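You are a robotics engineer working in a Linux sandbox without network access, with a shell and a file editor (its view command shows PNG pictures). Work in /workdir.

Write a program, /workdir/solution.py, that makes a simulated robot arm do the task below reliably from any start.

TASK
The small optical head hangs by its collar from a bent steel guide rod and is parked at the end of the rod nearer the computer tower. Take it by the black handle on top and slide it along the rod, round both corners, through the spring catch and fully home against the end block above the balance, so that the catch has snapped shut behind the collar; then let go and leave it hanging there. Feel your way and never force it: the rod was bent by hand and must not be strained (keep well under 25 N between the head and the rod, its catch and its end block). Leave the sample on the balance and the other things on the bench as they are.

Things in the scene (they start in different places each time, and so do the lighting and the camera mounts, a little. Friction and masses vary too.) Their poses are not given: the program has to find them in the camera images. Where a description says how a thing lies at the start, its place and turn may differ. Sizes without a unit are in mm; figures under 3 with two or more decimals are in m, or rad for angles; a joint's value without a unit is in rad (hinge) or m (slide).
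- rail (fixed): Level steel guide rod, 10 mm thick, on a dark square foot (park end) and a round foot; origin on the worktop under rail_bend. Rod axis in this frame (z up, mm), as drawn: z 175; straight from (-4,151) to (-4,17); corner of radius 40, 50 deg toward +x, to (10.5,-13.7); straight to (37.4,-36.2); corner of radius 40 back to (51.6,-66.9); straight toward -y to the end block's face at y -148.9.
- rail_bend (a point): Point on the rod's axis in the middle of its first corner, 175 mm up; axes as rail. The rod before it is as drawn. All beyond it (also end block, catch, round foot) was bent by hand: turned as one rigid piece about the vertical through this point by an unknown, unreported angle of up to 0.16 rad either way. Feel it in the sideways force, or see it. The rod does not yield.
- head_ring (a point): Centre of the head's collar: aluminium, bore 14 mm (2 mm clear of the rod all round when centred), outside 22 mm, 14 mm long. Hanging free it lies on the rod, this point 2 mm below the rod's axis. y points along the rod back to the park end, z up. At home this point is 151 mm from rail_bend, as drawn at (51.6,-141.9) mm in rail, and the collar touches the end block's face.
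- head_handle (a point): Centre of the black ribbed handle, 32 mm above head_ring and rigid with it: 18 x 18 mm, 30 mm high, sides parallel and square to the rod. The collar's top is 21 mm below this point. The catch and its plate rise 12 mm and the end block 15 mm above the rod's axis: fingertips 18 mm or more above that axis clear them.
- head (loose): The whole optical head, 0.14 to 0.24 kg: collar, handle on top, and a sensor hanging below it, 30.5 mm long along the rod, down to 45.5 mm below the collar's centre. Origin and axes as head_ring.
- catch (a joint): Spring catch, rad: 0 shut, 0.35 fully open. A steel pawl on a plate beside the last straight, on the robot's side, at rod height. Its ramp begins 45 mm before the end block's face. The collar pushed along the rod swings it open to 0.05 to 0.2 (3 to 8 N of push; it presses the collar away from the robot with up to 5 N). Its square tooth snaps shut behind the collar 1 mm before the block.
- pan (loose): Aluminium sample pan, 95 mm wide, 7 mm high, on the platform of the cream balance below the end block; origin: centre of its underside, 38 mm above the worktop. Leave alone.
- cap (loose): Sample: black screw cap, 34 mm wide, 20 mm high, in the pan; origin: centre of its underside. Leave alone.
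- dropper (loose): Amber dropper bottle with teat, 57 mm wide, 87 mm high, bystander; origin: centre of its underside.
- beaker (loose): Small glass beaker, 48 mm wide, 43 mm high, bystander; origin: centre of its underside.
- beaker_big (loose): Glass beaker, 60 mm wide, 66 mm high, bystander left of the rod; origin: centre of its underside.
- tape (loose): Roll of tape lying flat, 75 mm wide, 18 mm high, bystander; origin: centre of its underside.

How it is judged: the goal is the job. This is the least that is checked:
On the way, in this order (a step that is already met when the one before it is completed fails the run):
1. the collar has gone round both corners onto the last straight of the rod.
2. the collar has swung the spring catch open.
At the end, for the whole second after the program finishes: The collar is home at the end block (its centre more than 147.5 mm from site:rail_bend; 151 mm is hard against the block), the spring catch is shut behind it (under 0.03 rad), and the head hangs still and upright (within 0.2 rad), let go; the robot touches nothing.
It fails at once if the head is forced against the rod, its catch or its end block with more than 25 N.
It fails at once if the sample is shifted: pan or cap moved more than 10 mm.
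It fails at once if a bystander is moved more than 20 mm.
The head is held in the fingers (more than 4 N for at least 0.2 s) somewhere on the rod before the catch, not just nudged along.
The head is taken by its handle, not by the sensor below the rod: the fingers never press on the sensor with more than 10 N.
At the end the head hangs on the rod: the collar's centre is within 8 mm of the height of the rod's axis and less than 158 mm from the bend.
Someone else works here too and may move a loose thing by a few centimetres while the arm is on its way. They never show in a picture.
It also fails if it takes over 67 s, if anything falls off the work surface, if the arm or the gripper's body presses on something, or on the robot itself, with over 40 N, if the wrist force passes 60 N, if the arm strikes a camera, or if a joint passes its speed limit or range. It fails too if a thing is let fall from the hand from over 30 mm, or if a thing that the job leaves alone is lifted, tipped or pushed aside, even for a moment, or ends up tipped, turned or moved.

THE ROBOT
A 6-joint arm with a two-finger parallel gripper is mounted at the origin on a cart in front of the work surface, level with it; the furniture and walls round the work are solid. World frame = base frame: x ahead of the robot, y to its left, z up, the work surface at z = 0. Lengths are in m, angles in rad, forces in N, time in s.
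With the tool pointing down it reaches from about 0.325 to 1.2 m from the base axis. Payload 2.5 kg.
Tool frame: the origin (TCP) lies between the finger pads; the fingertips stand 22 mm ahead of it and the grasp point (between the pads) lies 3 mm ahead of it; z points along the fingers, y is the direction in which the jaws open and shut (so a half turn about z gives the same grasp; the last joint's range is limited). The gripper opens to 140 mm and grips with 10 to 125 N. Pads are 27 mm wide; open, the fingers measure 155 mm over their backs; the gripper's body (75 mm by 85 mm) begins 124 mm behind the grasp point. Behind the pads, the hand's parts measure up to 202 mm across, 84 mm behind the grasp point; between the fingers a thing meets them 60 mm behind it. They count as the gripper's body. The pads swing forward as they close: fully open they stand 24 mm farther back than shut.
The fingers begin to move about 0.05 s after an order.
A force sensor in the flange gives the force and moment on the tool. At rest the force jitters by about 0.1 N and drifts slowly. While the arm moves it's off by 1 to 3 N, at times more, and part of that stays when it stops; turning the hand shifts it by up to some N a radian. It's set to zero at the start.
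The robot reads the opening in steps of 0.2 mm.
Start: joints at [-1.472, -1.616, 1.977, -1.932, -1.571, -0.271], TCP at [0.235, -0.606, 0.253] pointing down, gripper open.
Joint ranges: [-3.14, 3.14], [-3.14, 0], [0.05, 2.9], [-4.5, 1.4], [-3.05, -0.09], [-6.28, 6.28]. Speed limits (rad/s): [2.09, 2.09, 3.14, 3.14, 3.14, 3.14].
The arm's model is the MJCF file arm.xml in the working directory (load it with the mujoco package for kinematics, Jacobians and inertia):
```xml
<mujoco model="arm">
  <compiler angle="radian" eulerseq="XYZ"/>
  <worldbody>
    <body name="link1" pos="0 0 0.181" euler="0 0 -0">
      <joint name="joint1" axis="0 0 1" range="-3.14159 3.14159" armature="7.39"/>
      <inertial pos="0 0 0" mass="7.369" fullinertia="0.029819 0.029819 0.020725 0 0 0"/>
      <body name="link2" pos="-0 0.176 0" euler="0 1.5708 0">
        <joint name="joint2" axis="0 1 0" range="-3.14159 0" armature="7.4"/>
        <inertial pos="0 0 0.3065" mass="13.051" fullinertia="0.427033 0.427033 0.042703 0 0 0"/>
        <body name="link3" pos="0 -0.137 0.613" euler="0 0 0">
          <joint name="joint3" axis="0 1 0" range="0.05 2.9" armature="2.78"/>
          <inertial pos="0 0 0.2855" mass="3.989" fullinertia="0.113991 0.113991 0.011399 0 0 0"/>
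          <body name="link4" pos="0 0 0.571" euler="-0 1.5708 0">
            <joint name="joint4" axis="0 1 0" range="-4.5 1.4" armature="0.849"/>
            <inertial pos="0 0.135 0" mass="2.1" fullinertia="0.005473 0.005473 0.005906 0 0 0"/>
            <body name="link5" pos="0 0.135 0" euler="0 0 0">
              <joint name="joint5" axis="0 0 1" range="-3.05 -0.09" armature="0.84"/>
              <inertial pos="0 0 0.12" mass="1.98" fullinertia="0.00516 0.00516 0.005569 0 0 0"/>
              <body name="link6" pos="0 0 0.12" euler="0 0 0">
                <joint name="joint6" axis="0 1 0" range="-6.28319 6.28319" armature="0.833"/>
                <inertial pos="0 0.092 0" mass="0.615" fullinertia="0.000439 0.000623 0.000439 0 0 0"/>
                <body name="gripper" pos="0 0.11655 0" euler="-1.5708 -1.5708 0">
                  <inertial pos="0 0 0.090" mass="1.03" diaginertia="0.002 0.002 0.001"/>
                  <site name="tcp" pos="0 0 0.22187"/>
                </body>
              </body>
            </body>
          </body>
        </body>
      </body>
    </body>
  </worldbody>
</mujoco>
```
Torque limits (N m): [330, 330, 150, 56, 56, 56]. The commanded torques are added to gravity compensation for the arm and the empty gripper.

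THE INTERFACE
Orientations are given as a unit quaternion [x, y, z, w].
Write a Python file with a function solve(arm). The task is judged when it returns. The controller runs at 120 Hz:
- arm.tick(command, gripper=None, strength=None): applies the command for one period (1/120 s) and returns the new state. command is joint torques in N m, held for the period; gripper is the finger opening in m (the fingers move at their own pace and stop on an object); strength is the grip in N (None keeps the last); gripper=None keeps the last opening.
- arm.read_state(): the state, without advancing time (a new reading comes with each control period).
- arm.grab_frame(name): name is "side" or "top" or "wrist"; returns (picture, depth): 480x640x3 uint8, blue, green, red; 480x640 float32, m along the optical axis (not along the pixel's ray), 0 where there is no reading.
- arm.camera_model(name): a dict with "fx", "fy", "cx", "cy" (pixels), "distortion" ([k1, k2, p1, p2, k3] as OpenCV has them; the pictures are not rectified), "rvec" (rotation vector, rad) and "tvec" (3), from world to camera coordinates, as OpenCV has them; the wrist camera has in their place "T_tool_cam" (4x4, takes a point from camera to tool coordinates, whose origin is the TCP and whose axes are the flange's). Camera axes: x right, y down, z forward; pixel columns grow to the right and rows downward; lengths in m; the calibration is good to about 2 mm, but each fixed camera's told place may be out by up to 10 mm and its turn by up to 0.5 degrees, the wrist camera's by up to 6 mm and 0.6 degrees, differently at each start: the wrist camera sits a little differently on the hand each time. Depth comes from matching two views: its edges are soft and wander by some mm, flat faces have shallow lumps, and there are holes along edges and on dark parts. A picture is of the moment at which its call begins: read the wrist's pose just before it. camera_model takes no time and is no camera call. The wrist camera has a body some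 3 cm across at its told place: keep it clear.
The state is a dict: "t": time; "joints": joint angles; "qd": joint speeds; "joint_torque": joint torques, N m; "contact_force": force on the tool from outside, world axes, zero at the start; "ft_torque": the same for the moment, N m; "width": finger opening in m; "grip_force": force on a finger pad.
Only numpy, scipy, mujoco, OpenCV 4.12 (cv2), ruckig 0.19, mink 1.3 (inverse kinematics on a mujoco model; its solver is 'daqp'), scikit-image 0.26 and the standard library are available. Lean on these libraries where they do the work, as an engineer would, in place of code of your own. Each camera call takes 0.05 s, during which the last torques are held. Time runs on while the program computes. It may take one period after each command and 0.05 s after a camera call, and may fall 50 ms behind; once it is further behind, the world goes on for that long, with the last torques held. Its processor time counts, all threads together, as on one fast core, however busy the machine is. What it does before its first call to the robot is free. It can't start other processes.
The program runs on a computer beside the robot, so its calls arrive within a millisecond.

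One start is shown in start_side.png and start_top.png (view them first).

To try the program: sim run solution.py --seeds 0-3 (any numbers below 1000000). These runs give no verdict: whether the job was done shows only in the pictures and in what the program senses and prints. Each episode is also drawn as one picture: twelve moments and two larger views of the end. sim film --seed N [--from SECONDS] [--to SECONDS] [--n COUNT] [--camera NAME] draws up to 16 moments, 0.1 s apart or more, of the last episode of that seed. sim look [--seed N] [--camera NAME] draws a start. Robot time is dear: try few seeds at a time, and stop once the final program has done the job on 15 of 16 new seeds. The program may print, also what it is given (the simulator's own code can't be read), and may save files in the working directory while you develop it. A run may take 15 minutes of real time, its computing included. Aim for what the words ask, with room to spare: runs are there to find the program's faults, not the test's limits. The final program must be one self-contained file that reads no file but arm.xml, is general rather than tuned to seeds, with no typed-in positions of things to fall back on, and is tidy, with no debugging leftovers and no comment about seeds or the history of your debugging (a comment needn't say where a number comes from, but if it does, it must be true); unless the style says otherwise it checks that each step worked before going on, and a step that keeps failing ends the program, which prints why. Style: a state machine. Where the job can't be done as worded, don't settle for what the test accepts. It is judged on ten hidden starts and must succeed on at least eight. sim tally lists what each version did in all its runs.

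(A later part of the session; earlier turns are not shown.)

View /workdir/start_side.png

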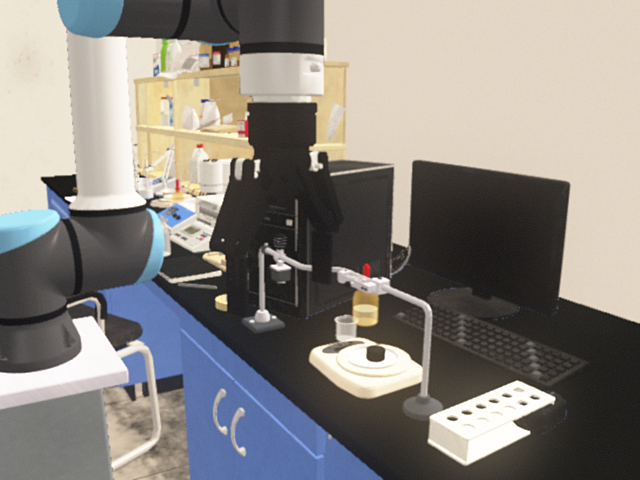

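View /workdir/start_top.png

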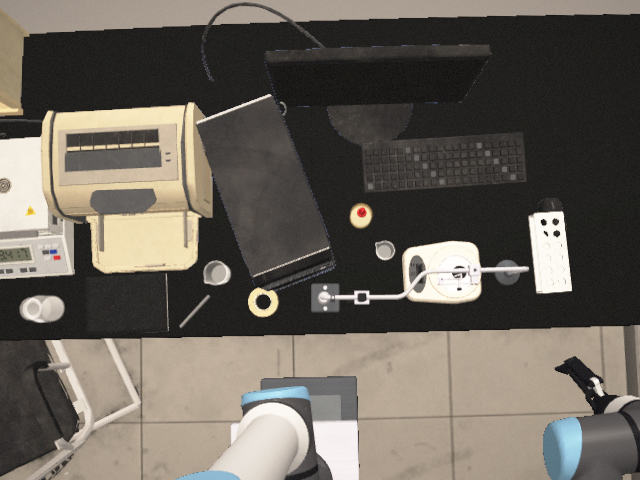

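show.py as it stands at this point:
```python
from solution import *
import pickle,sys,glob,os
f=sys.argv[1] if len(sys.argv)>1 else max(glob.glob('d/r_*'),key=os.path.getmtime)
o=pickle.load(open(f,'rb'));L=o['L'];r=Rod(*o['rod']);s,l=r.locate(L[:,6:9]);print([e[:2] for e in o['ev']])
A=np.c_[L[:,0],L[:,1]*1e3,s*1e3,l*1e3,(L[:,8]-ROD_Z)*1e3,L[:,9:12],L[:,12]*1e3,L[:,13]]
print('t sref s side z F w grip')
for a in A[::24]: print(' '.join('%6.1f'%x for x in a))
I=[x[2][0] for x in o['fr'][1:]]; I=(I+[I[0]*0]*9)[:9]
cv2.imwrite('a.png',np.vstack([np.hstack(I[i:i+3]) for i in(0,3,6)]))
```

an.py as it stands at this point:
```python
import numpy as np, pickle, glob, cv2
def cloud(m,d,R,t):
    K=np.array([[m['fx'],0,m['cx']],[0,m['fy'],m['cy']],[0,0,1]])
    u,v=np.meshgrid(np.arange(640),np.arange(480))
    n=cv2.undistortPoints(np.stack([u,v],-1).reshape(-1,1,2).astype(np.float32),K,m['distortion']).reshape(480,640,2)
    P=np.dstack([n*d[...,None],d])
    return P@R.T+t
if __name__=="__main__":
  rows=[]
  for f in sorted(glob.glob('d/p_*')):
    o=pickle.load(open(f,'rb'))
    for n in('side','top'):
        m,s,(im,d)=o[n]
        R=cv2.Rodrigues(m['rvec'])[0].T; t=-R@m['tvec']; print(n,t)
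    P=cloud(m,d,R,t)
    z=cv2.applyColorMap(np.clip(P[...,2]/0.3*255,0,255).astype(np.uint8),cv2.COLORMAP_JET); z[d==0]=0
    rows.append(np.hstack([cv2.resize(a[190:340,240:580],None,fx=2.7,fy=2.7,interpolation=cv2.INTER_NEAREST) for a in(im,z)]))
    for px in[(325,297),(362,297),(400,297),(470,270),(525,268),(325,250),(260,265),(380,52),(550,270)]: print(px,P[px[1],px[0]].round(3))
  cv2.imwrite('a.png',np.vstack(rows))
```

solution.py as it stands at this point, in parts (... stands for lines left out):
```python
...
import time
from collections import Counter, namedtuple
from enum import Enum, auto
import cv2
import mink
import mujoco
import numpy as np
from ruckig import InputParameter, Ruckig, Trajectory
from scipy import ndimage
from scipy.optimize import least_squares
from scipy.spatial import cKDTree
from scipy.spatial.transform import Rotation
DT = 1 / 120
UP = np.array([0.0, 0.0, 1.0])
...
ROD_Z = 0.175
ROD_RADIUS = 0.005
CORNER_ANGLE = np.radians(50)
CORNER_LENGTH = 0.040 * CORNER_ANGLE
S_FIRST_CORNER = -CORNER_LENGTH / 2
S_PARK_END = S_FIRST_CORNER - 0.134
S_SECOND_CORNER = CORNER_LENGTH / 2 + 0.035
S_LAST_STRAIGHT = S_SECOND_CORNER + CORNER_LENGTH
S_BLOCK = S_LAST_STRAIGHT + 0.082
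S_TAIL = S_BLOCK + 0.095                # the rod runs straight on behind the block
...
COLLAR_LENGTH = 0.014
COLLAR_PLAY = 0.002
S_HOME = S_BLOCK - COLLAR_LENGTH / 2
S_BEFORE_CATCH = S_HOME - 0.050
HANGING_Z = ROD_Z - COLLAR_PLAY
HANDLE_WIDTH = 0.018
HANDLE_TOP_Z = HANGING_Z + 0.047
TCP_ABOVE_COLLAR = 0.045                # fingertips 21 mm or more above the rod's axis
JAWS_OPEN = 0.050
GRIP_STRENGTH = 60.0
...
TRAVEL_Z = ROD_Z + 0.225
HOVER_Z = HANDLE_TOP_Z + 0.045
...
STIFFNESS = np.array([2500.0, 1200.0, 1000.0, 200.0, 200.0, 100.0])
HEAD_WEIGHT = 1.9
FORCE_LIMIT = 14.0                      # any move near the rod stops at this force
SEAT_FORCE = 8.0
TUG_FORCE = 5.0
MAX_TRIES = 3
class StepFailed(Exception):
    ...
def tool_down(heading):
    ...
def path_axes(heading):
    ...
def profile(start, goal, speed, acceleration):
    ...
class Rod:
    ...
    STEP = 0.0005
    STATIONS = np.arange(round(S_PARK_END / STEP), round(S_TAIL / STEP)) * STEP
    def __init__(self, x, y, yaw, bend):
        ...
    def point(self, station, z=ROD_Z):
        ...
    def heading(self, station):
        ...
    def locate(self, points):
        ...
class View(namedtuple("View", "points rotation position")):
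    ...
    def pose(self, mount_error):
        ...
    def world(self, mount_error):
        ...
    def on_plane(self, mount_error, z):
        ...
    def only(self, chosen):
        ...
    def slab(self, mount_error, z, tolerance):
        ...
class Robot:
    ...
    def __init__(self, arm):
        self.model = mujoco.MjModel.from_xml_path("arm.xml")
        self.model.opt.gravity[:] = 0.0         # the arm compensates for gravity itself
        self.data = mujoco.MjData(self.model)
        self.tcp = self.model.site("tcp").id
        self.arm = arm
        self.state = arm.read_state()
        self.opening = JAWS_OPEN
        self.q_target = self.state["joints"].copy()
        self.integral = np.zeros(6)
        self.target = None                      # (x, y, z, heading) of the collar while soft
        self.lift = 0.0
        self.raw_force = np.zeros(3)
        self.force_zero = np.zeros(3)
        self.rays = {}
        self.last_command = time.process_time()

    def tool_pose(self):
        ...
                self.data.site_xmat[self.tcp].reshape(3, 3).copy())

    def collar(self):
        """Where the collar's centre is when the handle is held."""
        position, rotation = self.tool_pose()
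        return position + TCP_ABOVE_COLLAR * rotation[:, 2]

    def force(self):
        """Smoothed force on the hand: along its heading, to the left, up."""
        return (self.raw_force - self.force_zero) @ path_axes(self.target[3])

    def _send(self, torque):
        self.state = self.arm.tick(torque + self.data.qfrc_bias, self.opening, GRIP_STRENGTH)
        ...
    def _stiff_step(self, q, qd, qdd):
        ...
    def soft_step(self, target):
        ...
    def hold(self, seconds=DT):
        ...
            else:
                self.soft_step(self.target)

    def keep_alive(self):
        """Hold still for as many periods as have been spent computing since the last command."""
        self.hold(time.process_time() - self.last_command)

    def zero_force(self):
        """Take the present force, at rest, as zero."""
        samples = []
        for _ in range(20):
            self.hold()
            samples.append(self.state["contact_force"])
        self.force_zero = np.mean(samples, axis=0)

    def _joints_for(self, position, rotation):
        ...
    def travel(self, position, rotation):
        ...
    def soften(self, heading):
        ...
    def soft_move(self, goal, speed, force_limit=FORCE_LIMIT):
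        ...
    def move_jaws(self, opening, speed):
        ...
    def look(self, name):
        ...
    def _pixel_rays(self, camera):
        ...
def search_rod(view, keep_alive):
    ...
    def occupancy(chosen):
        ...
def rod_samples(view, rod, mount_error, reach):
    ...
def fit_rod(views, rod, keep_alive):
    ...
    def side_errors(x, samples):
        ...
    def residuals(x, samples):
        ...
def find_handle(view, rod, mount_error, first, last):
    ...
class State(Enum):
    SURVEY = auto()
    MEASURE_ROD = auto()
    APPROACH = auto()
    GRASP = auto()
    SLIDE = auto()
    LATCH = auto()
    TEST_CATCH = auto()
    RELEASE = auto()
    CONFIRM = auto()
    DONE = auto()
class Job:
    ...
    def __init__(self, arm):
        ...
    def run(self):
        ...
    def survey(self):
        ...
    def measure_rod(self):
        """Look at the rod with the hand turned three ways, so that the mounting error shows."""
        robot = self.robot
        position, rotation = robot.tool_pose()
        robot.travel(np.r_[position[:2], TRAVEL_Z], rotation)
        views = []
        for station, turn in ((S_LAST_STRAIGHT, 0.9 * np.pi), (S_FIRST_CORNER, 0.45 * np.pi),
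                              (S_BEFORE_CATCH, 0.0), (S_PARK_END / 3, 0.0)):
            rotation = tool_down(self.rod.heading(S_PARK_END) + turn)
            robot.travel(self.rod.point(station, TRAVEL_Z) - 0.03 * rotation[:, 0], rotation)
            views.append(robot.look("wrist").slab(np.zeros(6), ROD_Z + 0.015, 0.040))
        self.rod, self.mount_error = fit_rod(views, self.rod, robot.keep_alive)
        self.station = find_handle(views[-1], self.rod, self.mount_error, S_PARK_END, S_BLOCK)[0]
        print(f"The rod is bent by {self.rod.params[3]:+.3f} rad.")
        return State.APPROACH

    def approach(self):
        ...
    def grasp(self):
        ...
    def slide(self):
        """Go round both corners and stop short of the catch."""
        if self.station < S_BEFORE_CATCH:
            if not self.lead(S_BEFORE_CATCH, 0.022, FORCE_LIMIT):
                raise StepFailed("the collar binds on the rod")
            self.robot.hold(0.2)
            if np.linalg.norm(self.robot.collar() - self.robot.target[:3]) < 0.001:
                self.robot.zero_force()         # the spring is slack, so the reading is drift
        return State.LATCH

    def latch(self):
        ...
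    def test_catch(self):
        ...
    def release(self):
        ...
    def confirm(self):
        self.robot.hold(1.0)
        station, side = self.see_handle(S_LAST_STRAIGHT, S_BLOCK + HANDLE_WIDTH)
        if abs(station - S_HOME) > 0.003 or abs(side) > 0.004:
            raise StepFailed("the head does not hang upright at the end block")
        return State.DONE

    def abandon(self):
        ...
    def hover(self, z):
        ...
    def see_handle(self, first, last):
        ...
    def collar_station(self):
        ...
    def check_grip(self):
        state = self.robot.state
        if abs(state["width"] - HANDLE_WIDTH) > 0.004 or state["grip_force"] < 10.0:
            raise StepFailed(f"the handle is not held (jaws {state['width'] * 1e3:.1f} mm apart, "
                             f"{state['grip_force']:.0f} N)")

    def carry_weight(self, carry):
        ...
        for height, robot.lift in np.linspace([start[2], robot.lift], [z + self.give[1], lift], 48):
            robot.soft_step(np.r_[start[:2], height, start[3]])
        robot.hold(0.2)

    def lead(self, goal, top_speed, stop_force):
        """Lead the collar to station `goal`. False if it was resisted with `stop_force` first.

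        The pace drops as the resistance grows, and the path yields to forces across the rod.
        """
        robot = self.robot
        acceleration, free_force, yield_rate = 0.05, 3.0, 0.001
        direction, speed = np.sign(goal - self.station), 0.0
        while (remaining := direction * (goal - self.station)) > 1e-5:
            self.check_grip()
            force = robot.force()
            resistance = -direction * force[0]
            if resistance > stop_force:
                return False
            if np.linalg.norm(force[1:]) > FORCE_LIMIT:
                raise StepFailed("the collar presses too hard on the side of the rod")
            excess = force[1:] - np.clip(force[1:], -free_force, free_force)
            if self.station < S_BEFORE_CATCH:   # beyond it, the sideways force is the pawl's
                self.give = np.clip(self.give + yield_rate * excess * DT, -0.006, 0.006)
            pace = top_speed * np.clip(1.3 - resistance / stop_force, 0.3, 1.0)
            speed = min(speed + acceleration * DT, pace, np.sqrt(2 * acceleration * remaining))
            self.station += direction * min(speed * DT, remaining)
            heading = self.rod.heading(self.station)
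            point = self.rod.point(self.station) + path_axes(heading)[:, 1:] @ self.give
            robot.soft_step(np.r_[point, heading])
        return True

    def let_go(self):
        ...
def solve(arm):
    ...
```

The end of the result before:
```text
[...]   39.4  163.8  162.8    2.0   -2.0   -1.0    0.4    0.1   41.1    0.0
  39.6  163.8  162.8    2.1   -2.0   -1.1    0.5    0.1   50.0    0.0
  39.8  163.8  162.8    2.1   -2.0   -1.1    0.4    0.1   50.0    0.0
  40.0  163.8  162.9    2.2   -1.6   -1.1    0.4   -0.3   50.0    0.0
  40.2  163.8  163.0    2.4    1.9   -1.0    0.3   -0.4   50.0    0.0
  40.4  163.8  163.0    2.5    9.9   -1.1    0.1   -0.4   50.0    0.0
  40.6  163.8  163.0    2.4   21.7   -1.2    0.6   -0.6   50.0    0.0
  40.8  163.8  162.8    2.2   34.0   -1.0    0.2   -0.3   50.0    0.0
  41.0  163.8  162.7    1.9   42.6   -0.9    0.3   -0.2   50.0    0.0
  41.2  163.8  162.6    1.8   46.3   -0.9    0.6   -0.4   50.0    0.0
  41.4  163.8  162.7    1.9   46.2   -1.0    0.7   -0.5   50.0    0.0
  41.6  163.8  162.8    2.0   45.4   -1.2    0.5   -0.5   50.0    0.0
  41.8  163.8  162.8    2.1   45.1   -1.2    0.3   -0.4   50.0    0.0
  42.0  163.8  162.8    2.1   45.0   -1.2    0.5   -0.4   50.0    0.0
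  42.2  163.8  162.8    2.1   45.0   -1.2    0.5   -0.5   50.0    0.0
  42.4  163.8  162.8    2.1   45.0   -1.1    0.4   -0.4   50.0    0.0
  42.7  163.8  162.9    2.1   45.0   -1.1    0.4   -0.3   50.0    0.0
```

```bash
cd /workdir; python3 - <<'E'
s=open('solution.py').read()
def R(a,b):
    global s
    assert s.count(a)==1,a
    s=s.replace(a,b)
R('''        self.force_zero = np.zeros(3)
''','''        self.force_zero = np.zeros(3)           # sensor offset: the part fixed in the world
        self.force_bias = np.zeros(3)           # and the part that turns with the tool
        self.free_readings = []
''')
R('''        return (self.raw_force - self.force_zero) @ path_axes(self.target[3])
''','''        offset = self.force_zero + self.tool_pose()[1] @ self.force_bias
        return (self.raw_force - offset) @ path_axes(self.target[3])
''')
R('''    def zero_force(self):
        """Take the present force, at rest, as zero."""
        samples''','''    def _resting_force(self):
        samples''')
R('''        self.force_zero = np.mean(samples, axis=0)
''','''        return np.mean(samples, axis=0)

    def zero_force(self):
        """Take the present force, at rest, as zero."""
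        self.force_zero = self._resting_force() - self.tool_pose()[1] @ self.force_bias

    def calibrate_force(self):
        """Add a reading taken in free space and refit how the offset turns with the tool."""
        self.free_readings.append((np.c_[np.eye(3), self.tool_pose()[1]], self._resting_force()))
        design, forces = (np.concatenate(part) for part in zip(*self.free_readings))
        self.force_zero, self.force_bias = np.split(np.linalg.lstsq(design, forces, rcond=0.01)[0], 2)
''')
R('''            views.append(robot.look("wrist")''','''            robot.calibrate_force()
            views.append(robot.look("wrist")''')
R("acceleration, free_force, yield_rate = 0.05, 3.0, 0.001","acceleration, slack, yield_rate = 0.05, 0.0008, 2.0")
R('''            excess = force[1:] - np.clip(force[1:], -free_force, free_force)
            if self.station < S_BEFORE_CATCH:   # beyond it, the sideways force is the pawl's
''','''            if self.station < S_BEFORE_CATCH:   # beyond it, the sideways push is the pawl's
                stretch = robot.stretch()[1:]
                excess = stretch - np.clip(stretch, -slack, slack)
''')
R("and the path yields to forces across the rod.","and the path gives way where the rod pushes it.")
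R('''    def force(self):''','''    def stretch(self):
        """How far the collar is pushed off its target: along its heading, to the left, up."""
        return (self.collar() - self.target[:3]) @ path_axes(self.target[3])

    def force(self):''')
R("np.linalg.norm(self.robot.collar() - self.robot.target[:3]) < 0.001","np.linalg.norm(STIFFNESS[:3] * self.robot.stretch()) < 1.5")
R('HANDLE_WIDTH) > 0.004 or state','HANDLE_WIDTH) > 0.006 or state')
R("self.lead(S_BEFORE_CATCH, 0.022","self.lead(S_BEFORE_CATCH, 0.025")
R('''            self.robot.hold(0.2)
            if np''','''            self.robot.hold(0.4)
            if np''')
R('''at the end block")
        return State.DONE''','''at the end block")
        self.hover(HOVER_Z + 0.060)
        return State.DONE''')
open('solution.py','w').write(s)
w=open('wrap.txt').read().replace("s,l=j.rod.locate(L[:,6:9]);","L=L[22:]; s,l=j.rod.locate(L[:,6:9]);").replace(",'give',",",'catch side',round(l[(s>.145)&(s<.158)].mean()*1e3,1),'give',")
open('wrap.txt','w').write(w)
E
cat solution.py wrap.txt > dev.py; sim run dev.py --seeds 0; python3 show.py | awk 'NR<3||NR>75||NR%2'; sim run dev.py --seeds 1-3
```

```text
seed 0: ran (44.28 s)
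  peaks (forces smoothed over 0.04 s; joint_speed as a share of its limit): {'wrist_N': 8.14, 'joint_speed': 0.7}
  printed:
    The rod is bent by +0.107 rad.
    Done: the head hangs at the end block and the catch is shut behind it.
    d/r_18009956.pkl rod [ 0.4568 -0.2673 -0.1475  0.1067] mount [-0.9 -4.3 -1.4  0.1  4.8  1.9]
    handle [[-112.7, -2.1], [-113.1, -1.8], [162.3, -3.3]]
    Fmax slide [0.9 1.2 3. ] all [8.  3.1 4.5] s-home 0.7 tug -1.5 catch side 1.5 give [-0.8  0. ]
seed 0 drawn, picture: /workdir/pics/film_6_0.png
1 run
[('survey', 0.81), ('measure_rod', 9.29), ('see_handle', 11.32), ('approach', 11.32), ('see_handle', 13.85), ('grasp', 16.21), ('slide', 26.24), ('latch', 33.21), ('test_catch', 36.42), ('release', 41.01), ('see_handle', 42.11), ('confirm', 42.98)]
t sref s side z F w grip
  11.5 -112.7 -111.1   -0.0   45.0   -0.1   -0.0   -0.0   50.0    0.0
  11.9 -112.7 -111.5   -0.3   40.9    0.1    0.4    0.3   50.0    0.0
  12.3 -112.7 -111.8   -0.2   28.0   -0.4   -0.2    0.3   50.0    0.0
  12.7 -112.7 -112.1   -0.2   15.7   -0.0    0.1    0.4   50.0    0.0
  13.1 -112.7 -112.4   -0.2    3.8   -0.4    0.3    0.4   50.0    0.0
  13.5 -112.7 -112.6    0.2   -3.3   -0.2   -0.5    0.3   50.0    0.0
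  14.0 -112.7 -112.7    0.2   -2.2   -0.1   -0.4    0.5   50.0    0.0
  14.4 -112.7 -112.7    0.1   -2.0   -0.1   -0.0   -0.1   37.6    0.0
  14.8 -112.7 -112.7    0.0   -2.0    0.0    0.1   -0.2   24.8    0.0
  15.2 -112.7 -112.7    0.0   -1.9   -0.1   -0.3    0.6   17.4   15.2
  15.6 -112.7 -112.7    0.0   -1.7    0.3   -0.0    0.3   15.2   59.0
  16.0 -112.7 -112.7    0.1   -1.0   -0.2    0.1   -2.2   15.2   58.9
  16.4 -112.1 -112.2    0.0    0.1   -0.1    0.1   -2.1   15.2   58.9
  16.8 -105.1 -105.5    0.1    0.2   -0.6    0.1   -2.3   15.2   58.9
  17.2  -95.1  -95.3    0.2    0.0   -0.4    0.3   -1.7   15.2   58.9
  17.6  -85.1  -85.1    0.1    0.0   -0.0    0.2   -2.9   15.2   58.9
  18.0  -75.1  -75.0    0.1    0.0   -0.6    0.4   -2.0   15.2   58.9
  18.4  -65.1  -65.0    0.1    0.0    0.1    0.6   -2.0   15.2   58.9
  18.8  -55.1  -55.0    0.1    0.0   -0.3    0.2   -2.1   15.2   58.9
  19.2  -45.1  -45.0    0.1    0.0   -0.1    0.4   -2.1   15.2   58.9
  19.6  -35.1  -35.0    0.1    0.0   -0.4    0.7   -2.1   15.2   58.9
  20.0  -25.1  -25.0    0.0    0.0   -0.2    0.3   -1.9   15.2   58.9
  20.4  -15.1  -15.3    0.3    0.1    0.1    0.3   -2.3   15.2   58.9
  20.8   -5.1   -5.5    0.8    0.2   -0.1   -0.1   -2.6   15.2   58.9
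  21.2    4.9    4.7    0.5    0.1    0.0    0.8   -1.9   15.2   58.8
  21.6   14.9   14.9   -0.6    0.1   -0.3    0.4   -2.4   15.2   58.8
  22.0   24.9   24.9   -1.5    0.1   -0.0    0.8   -1.8   15.2   58.8
  22.4   34.9   34.8   -1.4    0.1   -0.2    0.8   -2.1   15.2   58.8
  22.8   44.9   44.9   -0.8    0.1    0.0    0.5   -2.1   15.2   58.8
  23.2   54.9   55.0   -1.3    0.0   -0.4    0.6   -2.1   15.2   58.8
  23.6   64.9   65.2   -1.8   -0.0   -0.2    1.1   -2.2   15.2   58.8
  24.0   74.9   75.1   -1.2   -0.0   -0.2    1.1   -2.4   15.2   58.8
  24.4   84.9   85.1   -0.7   -0.0   -0.0    0.4   -1.7   15.2   58.8
  24.8   94.9   94.7   -0.0    0.0   -0.3   -0.3   -2.2   15.2   58.8
  25.2  104.9  104.9   -0.3   -0.0   -0.1    0.4   -2.3   15.2   58.8
  25.6  111.8  112.2   -0.6   -0.2   -0.1    0.4   -2.0   15.2   58.8
  26.0  112.4  112.7   -0.6   -0.1   -0.1    0.4   -1.8   15.2   58.8
  26.2  112.4  112.5   -0.6   -0.0   -0.0    0.5   -1.8   15.2   58.8
  26.4  112.7  112.7   -0.7    0.1    0.1    0.0   -0.2   15.2   58.8
  26.6  114.8  114.6   -0.8    0.2   -0.1   -0.1   -0.3   15.2   58.8
  26.8  117.2  117.0   -0.8    0.1    0.2   -0.1   -0.6   15.2   58.8
  27.0  119.6  119.5   -0.8   -0.0   -0.0   -0.2   -0.4   15.2   58.8
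  27.2  122.0  122.0   -0.8   -0.0   -0.0    0.2   -0.6   15.2   58.8
  27.4  124.4  124.4   -0.8   -0.0   -0.3    0.2   -0.7   15.2   58.8
  27.6  126.8  126.8   -0.8    0.0   -0.4    0.1   -0.3   15.2   58.8
  27.8  129.2  129.2   -0.8    0.0   -0.3   -0.2   -0.4   15.2   58.8
  28.0  131.6  131.4   -0.3    0.1   -0.8    0.9   -0.4   15.2   58.8
  28.2  134.0  133.6    0.2    0.1   -1.7    2.2   -0.4   15.2   58.8
  28.4  136.4  135.8    0.8    0.1   -2.0    2.7   -0.2   15.2   58.8
  28.6  138.8  138.2    1.1    0.0   -1.6    2.8   -0.4   15.2   58.8
  28.8  141.2  140.6    1.3    0.0   -2.0    2.8   -0.3   15.2   58.8
  29.0  143.6  143.0    1.4    0.0   -1.8    2.7   -0.2   15.2   58.8
  29.2  146.0  145.4    1.4    0.0   -1.3    2.8   -0.2   15.2   58.8
  29.4  148.4  148.1    1.5    0.1   -0.7    2.7   -0.1   15.2   58.8
  29.6  150.8  150.5    1.5    0.0   -1.1    2.5   -0.6   15.2   58.8
  29.8  153.2  152.9    1.5    0.0   -1.1    2.9   -0.5   15.2   58.8
  30.0  155.6  155.4    1.5   -0.0   -1.2    2.7   -0.5   15.2   58.8
  30.2  157.3  157.1    1.5   -0.1   -0.7    2.7   -0.1   15.2   58.8
  30.4  157.8  157.8    1.5   -0.1   -0.8    2.9   -0.4   15.2   58.8
  30.6  158.6  158.5    1.5   -0.0   -0.7    2.9   -0.3   15.2   58.8
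  30.8  159.4  159.3    1.5    0.0   -1.0    2.8   -0.1   15.2   58.8
  31.0  160.2  160.0    1.5   -0.0   -0.7    2.7    0.2   15.2   58.8
  31.2  161.0  160.9    1.4   -0.0   -0.6    2.5   -0.1   15.2   58.9
  31.4  161.8  161.8    0.3   -0.2   -0.1    0.3   -0.3   15.2   58.9
  31.6  162.6  162.7   -0.0   -0.1   -0.1    0.2   -0.2   15.2   58.9
  31.8  163.4  162.8   -0.1   -0.1   -2.9    0.6   -0.1   15.2   58.9
  32.0  164.1  162.9   -0.1   -0.1   -4.5    0.9   -0.2   15.2   59.0
  32.2  164.6  162.9   -0.1   -0.1   -5.5    0.9   -0.1   15.2   59.0
  32.4  165.1  162.9   -0.1   -0.1   -6.3    0.9   -0.2   15.2   59.0
  32.6  165.5  163.0   -0.1   -0.1   -7.0    0.9   -0.2   15.2   59.0
  32.8  165.8  163.0   -0.1   -0.1   -7.6    0.9   -0.1   15.2   59.0
  33.0  166.0  163.0   -0.1   -0.1   -7.8    0.9   -0.4   15.2   59.0
  33.2  166.0  163.0   -0.1   -0.1   -7.8    0.9   -0.2   15.2   59.0
  33.4  165.4  162.9   -0.1   -0.1   -5.4    1.1   -0.4   15.2   59.0
  33.6  164.4  162.8   -0.2   -0.1   -2.8    0.8   -0.3   15.2   59.1
  33.8  163.4  162.7   -0.5   -0.0   -0.4    0.2   -0.3   15.2   59.1
  34.0  162.4  162.1   -0.6   -0.0    0.1    0.1   -0.0   15.2   59.1
  34.2  161.4  161.3   -0.7   -0.0    0.2    0.1   -0.1   15.2   59.1
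  34.4  160.5  161.0   -0.7    0.0    2.6    0.5   -0.5   15.2   59.1
  34.6  159.9  161.0   -0.7    0.0    4.0    0.3   -0.2   15.2   59.2
  34.8  159.5  160.9   -0.7    0.0    4.7    0.5   -0.0   15.2   59.2
  35.0  159.3  160.9   -0.7    0.0    4.5    0.5   -0.1   15.2   59.2
  35.2  160.1  161.1   -0.7   -0.0    1.9    0.4   -0.1   15.2   59.2
  35.4  160.9  161.2   -0.7   -0.0    0.2    0.1   -0.1   15.2   59.2
  35.6  161.7  161.9   -0.7    0.0    0.4    0.1   -0.2   15.2   59.2
  35.8  162.5  162.6   -0.7    0.0    0.2    0.1   -0.3   15.2   59.2
  36.0  163.3  162.8   -0.7   -0.0   -2.0   -0.2   -0.1   15.2   59.2
  36.2  163.8  162.8   -0.7   -0.0   -3.2   -0.2    0.0   15.2   59.2
  36.4  164.1  162.9   -0.7   -0.0   -3.8   -0.2   -0.2   15.2   59.2
  36.6  164.2  162.8   -0.7   -0.0   -2.5   -0.1   -0.3   15.2   59.2
  36.8  164.2  162.6   -0.7    0.0    0.1   -0.3   -0.2   15.2   59.2
  37.0  164.2  162.6   -0.8   -0.2   -0.0   -0.0    0.1   15.2   59.2
  37.2  164.2  162.6   -0.9   -1.7   -0.1   -0.3    1.8   15.2   59.7
  37.4  164.2  162.7   -0.8   -1.7    0.1    0.0    2.2   15.2   59.5
  37.6  164.2  162.7   -0.8   -1.7    0.1    0.1    2.3   15.2   59.5
  37.8  164.2  162.7   -0.8   -1.7    0.1   -0.0    2.3   15.2   59.5
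  38.0  164.2  162.7   -0.8   -1.9    0.1   -0.0    2.0   17.0   20.8
  38.2  164.2  162.9   -0.7   -2.0    0.4   -0.0    1.8   19.9    0.0
  38.4  164.2  162.8   -0.7   -2.0    0.4    0.2    1.9   22.8    0.0
  38.6  164.2  162.9   -0.7   -2.0    0.4    0.2    1.9   24.3    0.0
  38.8  164.2  162.9   -0.7   -2.0    0.3    0.2    1.9   35.1    0.0
  39.0  164.2  162.9   -0.7   -2.0    0.3    0.3    1.8   48.7    0.0
  39.2  164.2  162.9   -0.7   -2.0    0.2    0.1    1.8   50.0    0.0
  39.4  164.2  162.9   -0.7   -1.9    0.1    0.0    1.8   50.0    0.0
  39.6  164.2  163.0   -0.5    0.1   -0.0    0.1    1.3   50.0    0.0
  39.8  164.2  163.1   -0.4    6.3    0.2    0.1    1.4   50.0    0.0
  40.0  164.2  163.0   -0.4   17.0   -0.1    0.1    1.1   50.0    0.0
  40.2  164.2  162.9   -0.5   29.6    0.0   -0.3    1.3   50.0    0.0
  40.4  164.2  162.7   -0.8   39.9   -0.1    0.1    1.4   50.0    0.0
  40.6  164.2  162.7   -1.0   45.4   -0.1    0.2    1.7   50.0    0.0
  40.8  164.2  162.7   -1.0   46.5   -0.3    0.1    1.7   50.0    0.0
  41.0  164.2  162.8   -0.9   45.7   -0.3   -0.2    1.7   50.0    0.0
  41.2  164.2  162.9   -0.8   45.1   -0.3   -0.1    1.8   50.0    0.0
  41.4  164.2  162.9   -0.7   45.0   -0.3   -0.1    1.6   50.0    0.0
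  41.6  164.2  162.9   -0.7   45.0   -0.4   -0.0    1.7   50.0    0.0
  41.8  164.2  162.9   -0.7   45.0   -0.4   -0.1    1.6   50.0    0.0
  42.0  164.2  162.9   -0.7   45.0   -0.3   -0.0    1.7   50.0    0.0
seed 1: ran (44.37 s)
  peaks (forces smoothed over 0.04 s; joint_speed as a share of its limit): {'wrist_N': 8.16, 'joint_speed': 0.7}
  printed:
    The rod is bent by -0.062 rad.
    Done: the head hangs at the end block and the catch is shut behind it.
    d/r_18133128.pkl rod [ 0.4558 -0.211   0.1407 -0.0624] mount [ 4.8 -2.7 -3.1  1.5  1.4  0.9]
    handle [[-123.2, -0.7], [-123.3, -0.5], [162.3, -0.2]]
    Fmax slide [0.9 0.8 2.7] all [8.  2.3 4.9] s-home 0.3 tug -1.9 catch side 0.7 give [-0.6  0. ]
seed 2: ran (43.51 s)
  peaks (forces smoothed over 0.04 s; joint_speed as a share of its limit): {'wrist_N': 8.09, 'joint_speed': 0.7}
  printed:
    The rod is bent by +0.005 rad.
    Done: the head hangs at the end block and the catch is shut behind it.
    d/r_18131972.pkl rod [ 0.4501 -0.2094  0.0957  0.0047] mount [ 0.8 -4.3 -3.5 -0.  -4.6 -7.6]
    handle [[-100.4, -1.9], [-100.9, -1.7], [162.9, -3.3]]
    Fmax slide [1.  1.  2.7] all [8.1 3.4 4.1] s-home 0.8 tug -1.4 catch side 1.6 give [-0.7  0. ]
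seed 3: ran (44.46 s)
  peaks (forces smoothed over 0.04 s; joint_speed as a share of its limit): {'wrist_N': 8.32, 'joint_speed': 0.7}
  printed:
    The rod is bent by +0.106 rad.
    Done: the head hangs at the end block and the catch is shut behind it.
    d/r_18137921.pkl rod [ 0.435  -0.24    0.0578  0.1058] mount [ 0.1 -1.3 -2.  -0.3  4.8 -3.4]
    handle [[-119.9, -1.0], [-120.2, -1.2], [163.0, -1.4]]
    Fmax slide [0.8 1.  2. ] all [8.1 2.8 5.3] s-home 0.7 tug -1.5 catch side 0.7 give [-0.7  0. ]
seed 1 drawn, picture: /workdir/pics/film_9_1.png
seed 2 drawn, picture: /workdir/pics/film_9_2.png
seed 3 drawn, picture: /workdir/pics/film_9_3.png
3 run
```

```bash
cd /workdir; cat > h.py <<'E'
from solution import *
from an import cloud
import pickle,sys
rows=[]
for f in sys.argv[1:]:
    o=pickle.load(open(f,'rb'));m=o['cam'];T=m['T_tool_cam'];r=Rod(*o['rod']);e=o['e'];H=[x[2] for x in o['ev'] if x[2] is not None];row=[]
    K=np.array([[m['fx'],0,m['cx']],[0,m['fy'],m['cy']],[0,0,1]])
    for (n,(p,R),(im,d)),h in zip(o['fr'][-2:],H[-2:]):
        v=View(cloud(m,d,np.eye(3),0).reshape(-1,3),R@T[:3,:3],p+R@T[:3,3]);Rc,pc=v.pose(e)
        Z=v.world(e)[:,2].reshape(480,640); z=cv2.applyColorMap(np.clip((Z-.16)/0.07*255,0,255).astype(np.uint8),cv2.COLORMAP_JET); z[d==0]=0
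        P=np.array([r.point(h[0],HANDLE_TOP_Z)+path_axes(r.heading(h[0]))@[a*.009,b*.009,0] for a,b in((1,1),(1,-1),(-1,-1),(-1,1))])
        u=cv2.projectPoints((P-pc)@Rc,np.zeros(3),np.zeros(3),K,m['distortion'])[0][:,0]; c=u.mean(0).astype(int)-[55,85]
        for a in((255*(im/255)**.6).astype(np.uint8),z):
            a=cv2.resize(a[c[1]:c[1]+120,c[0]:c[0]+120],None,fx=4,fy=4,interpolation=cv2.INTER_CUBIC); cv2.polylines(a,[((u-c+.5)*4).astype(np.int32)],True,(0,255,0)); row.append(a)
    rows.append(np.hstack(row))
cv2.imwrite('a.png',np.vstack(rows))
E
python3 h.py d/r_18009956.pkl d/r_18133128.pkl d/r_18131972.pkl
```

View /workdir/a.png

View /workdir/pics/film_9_1.png

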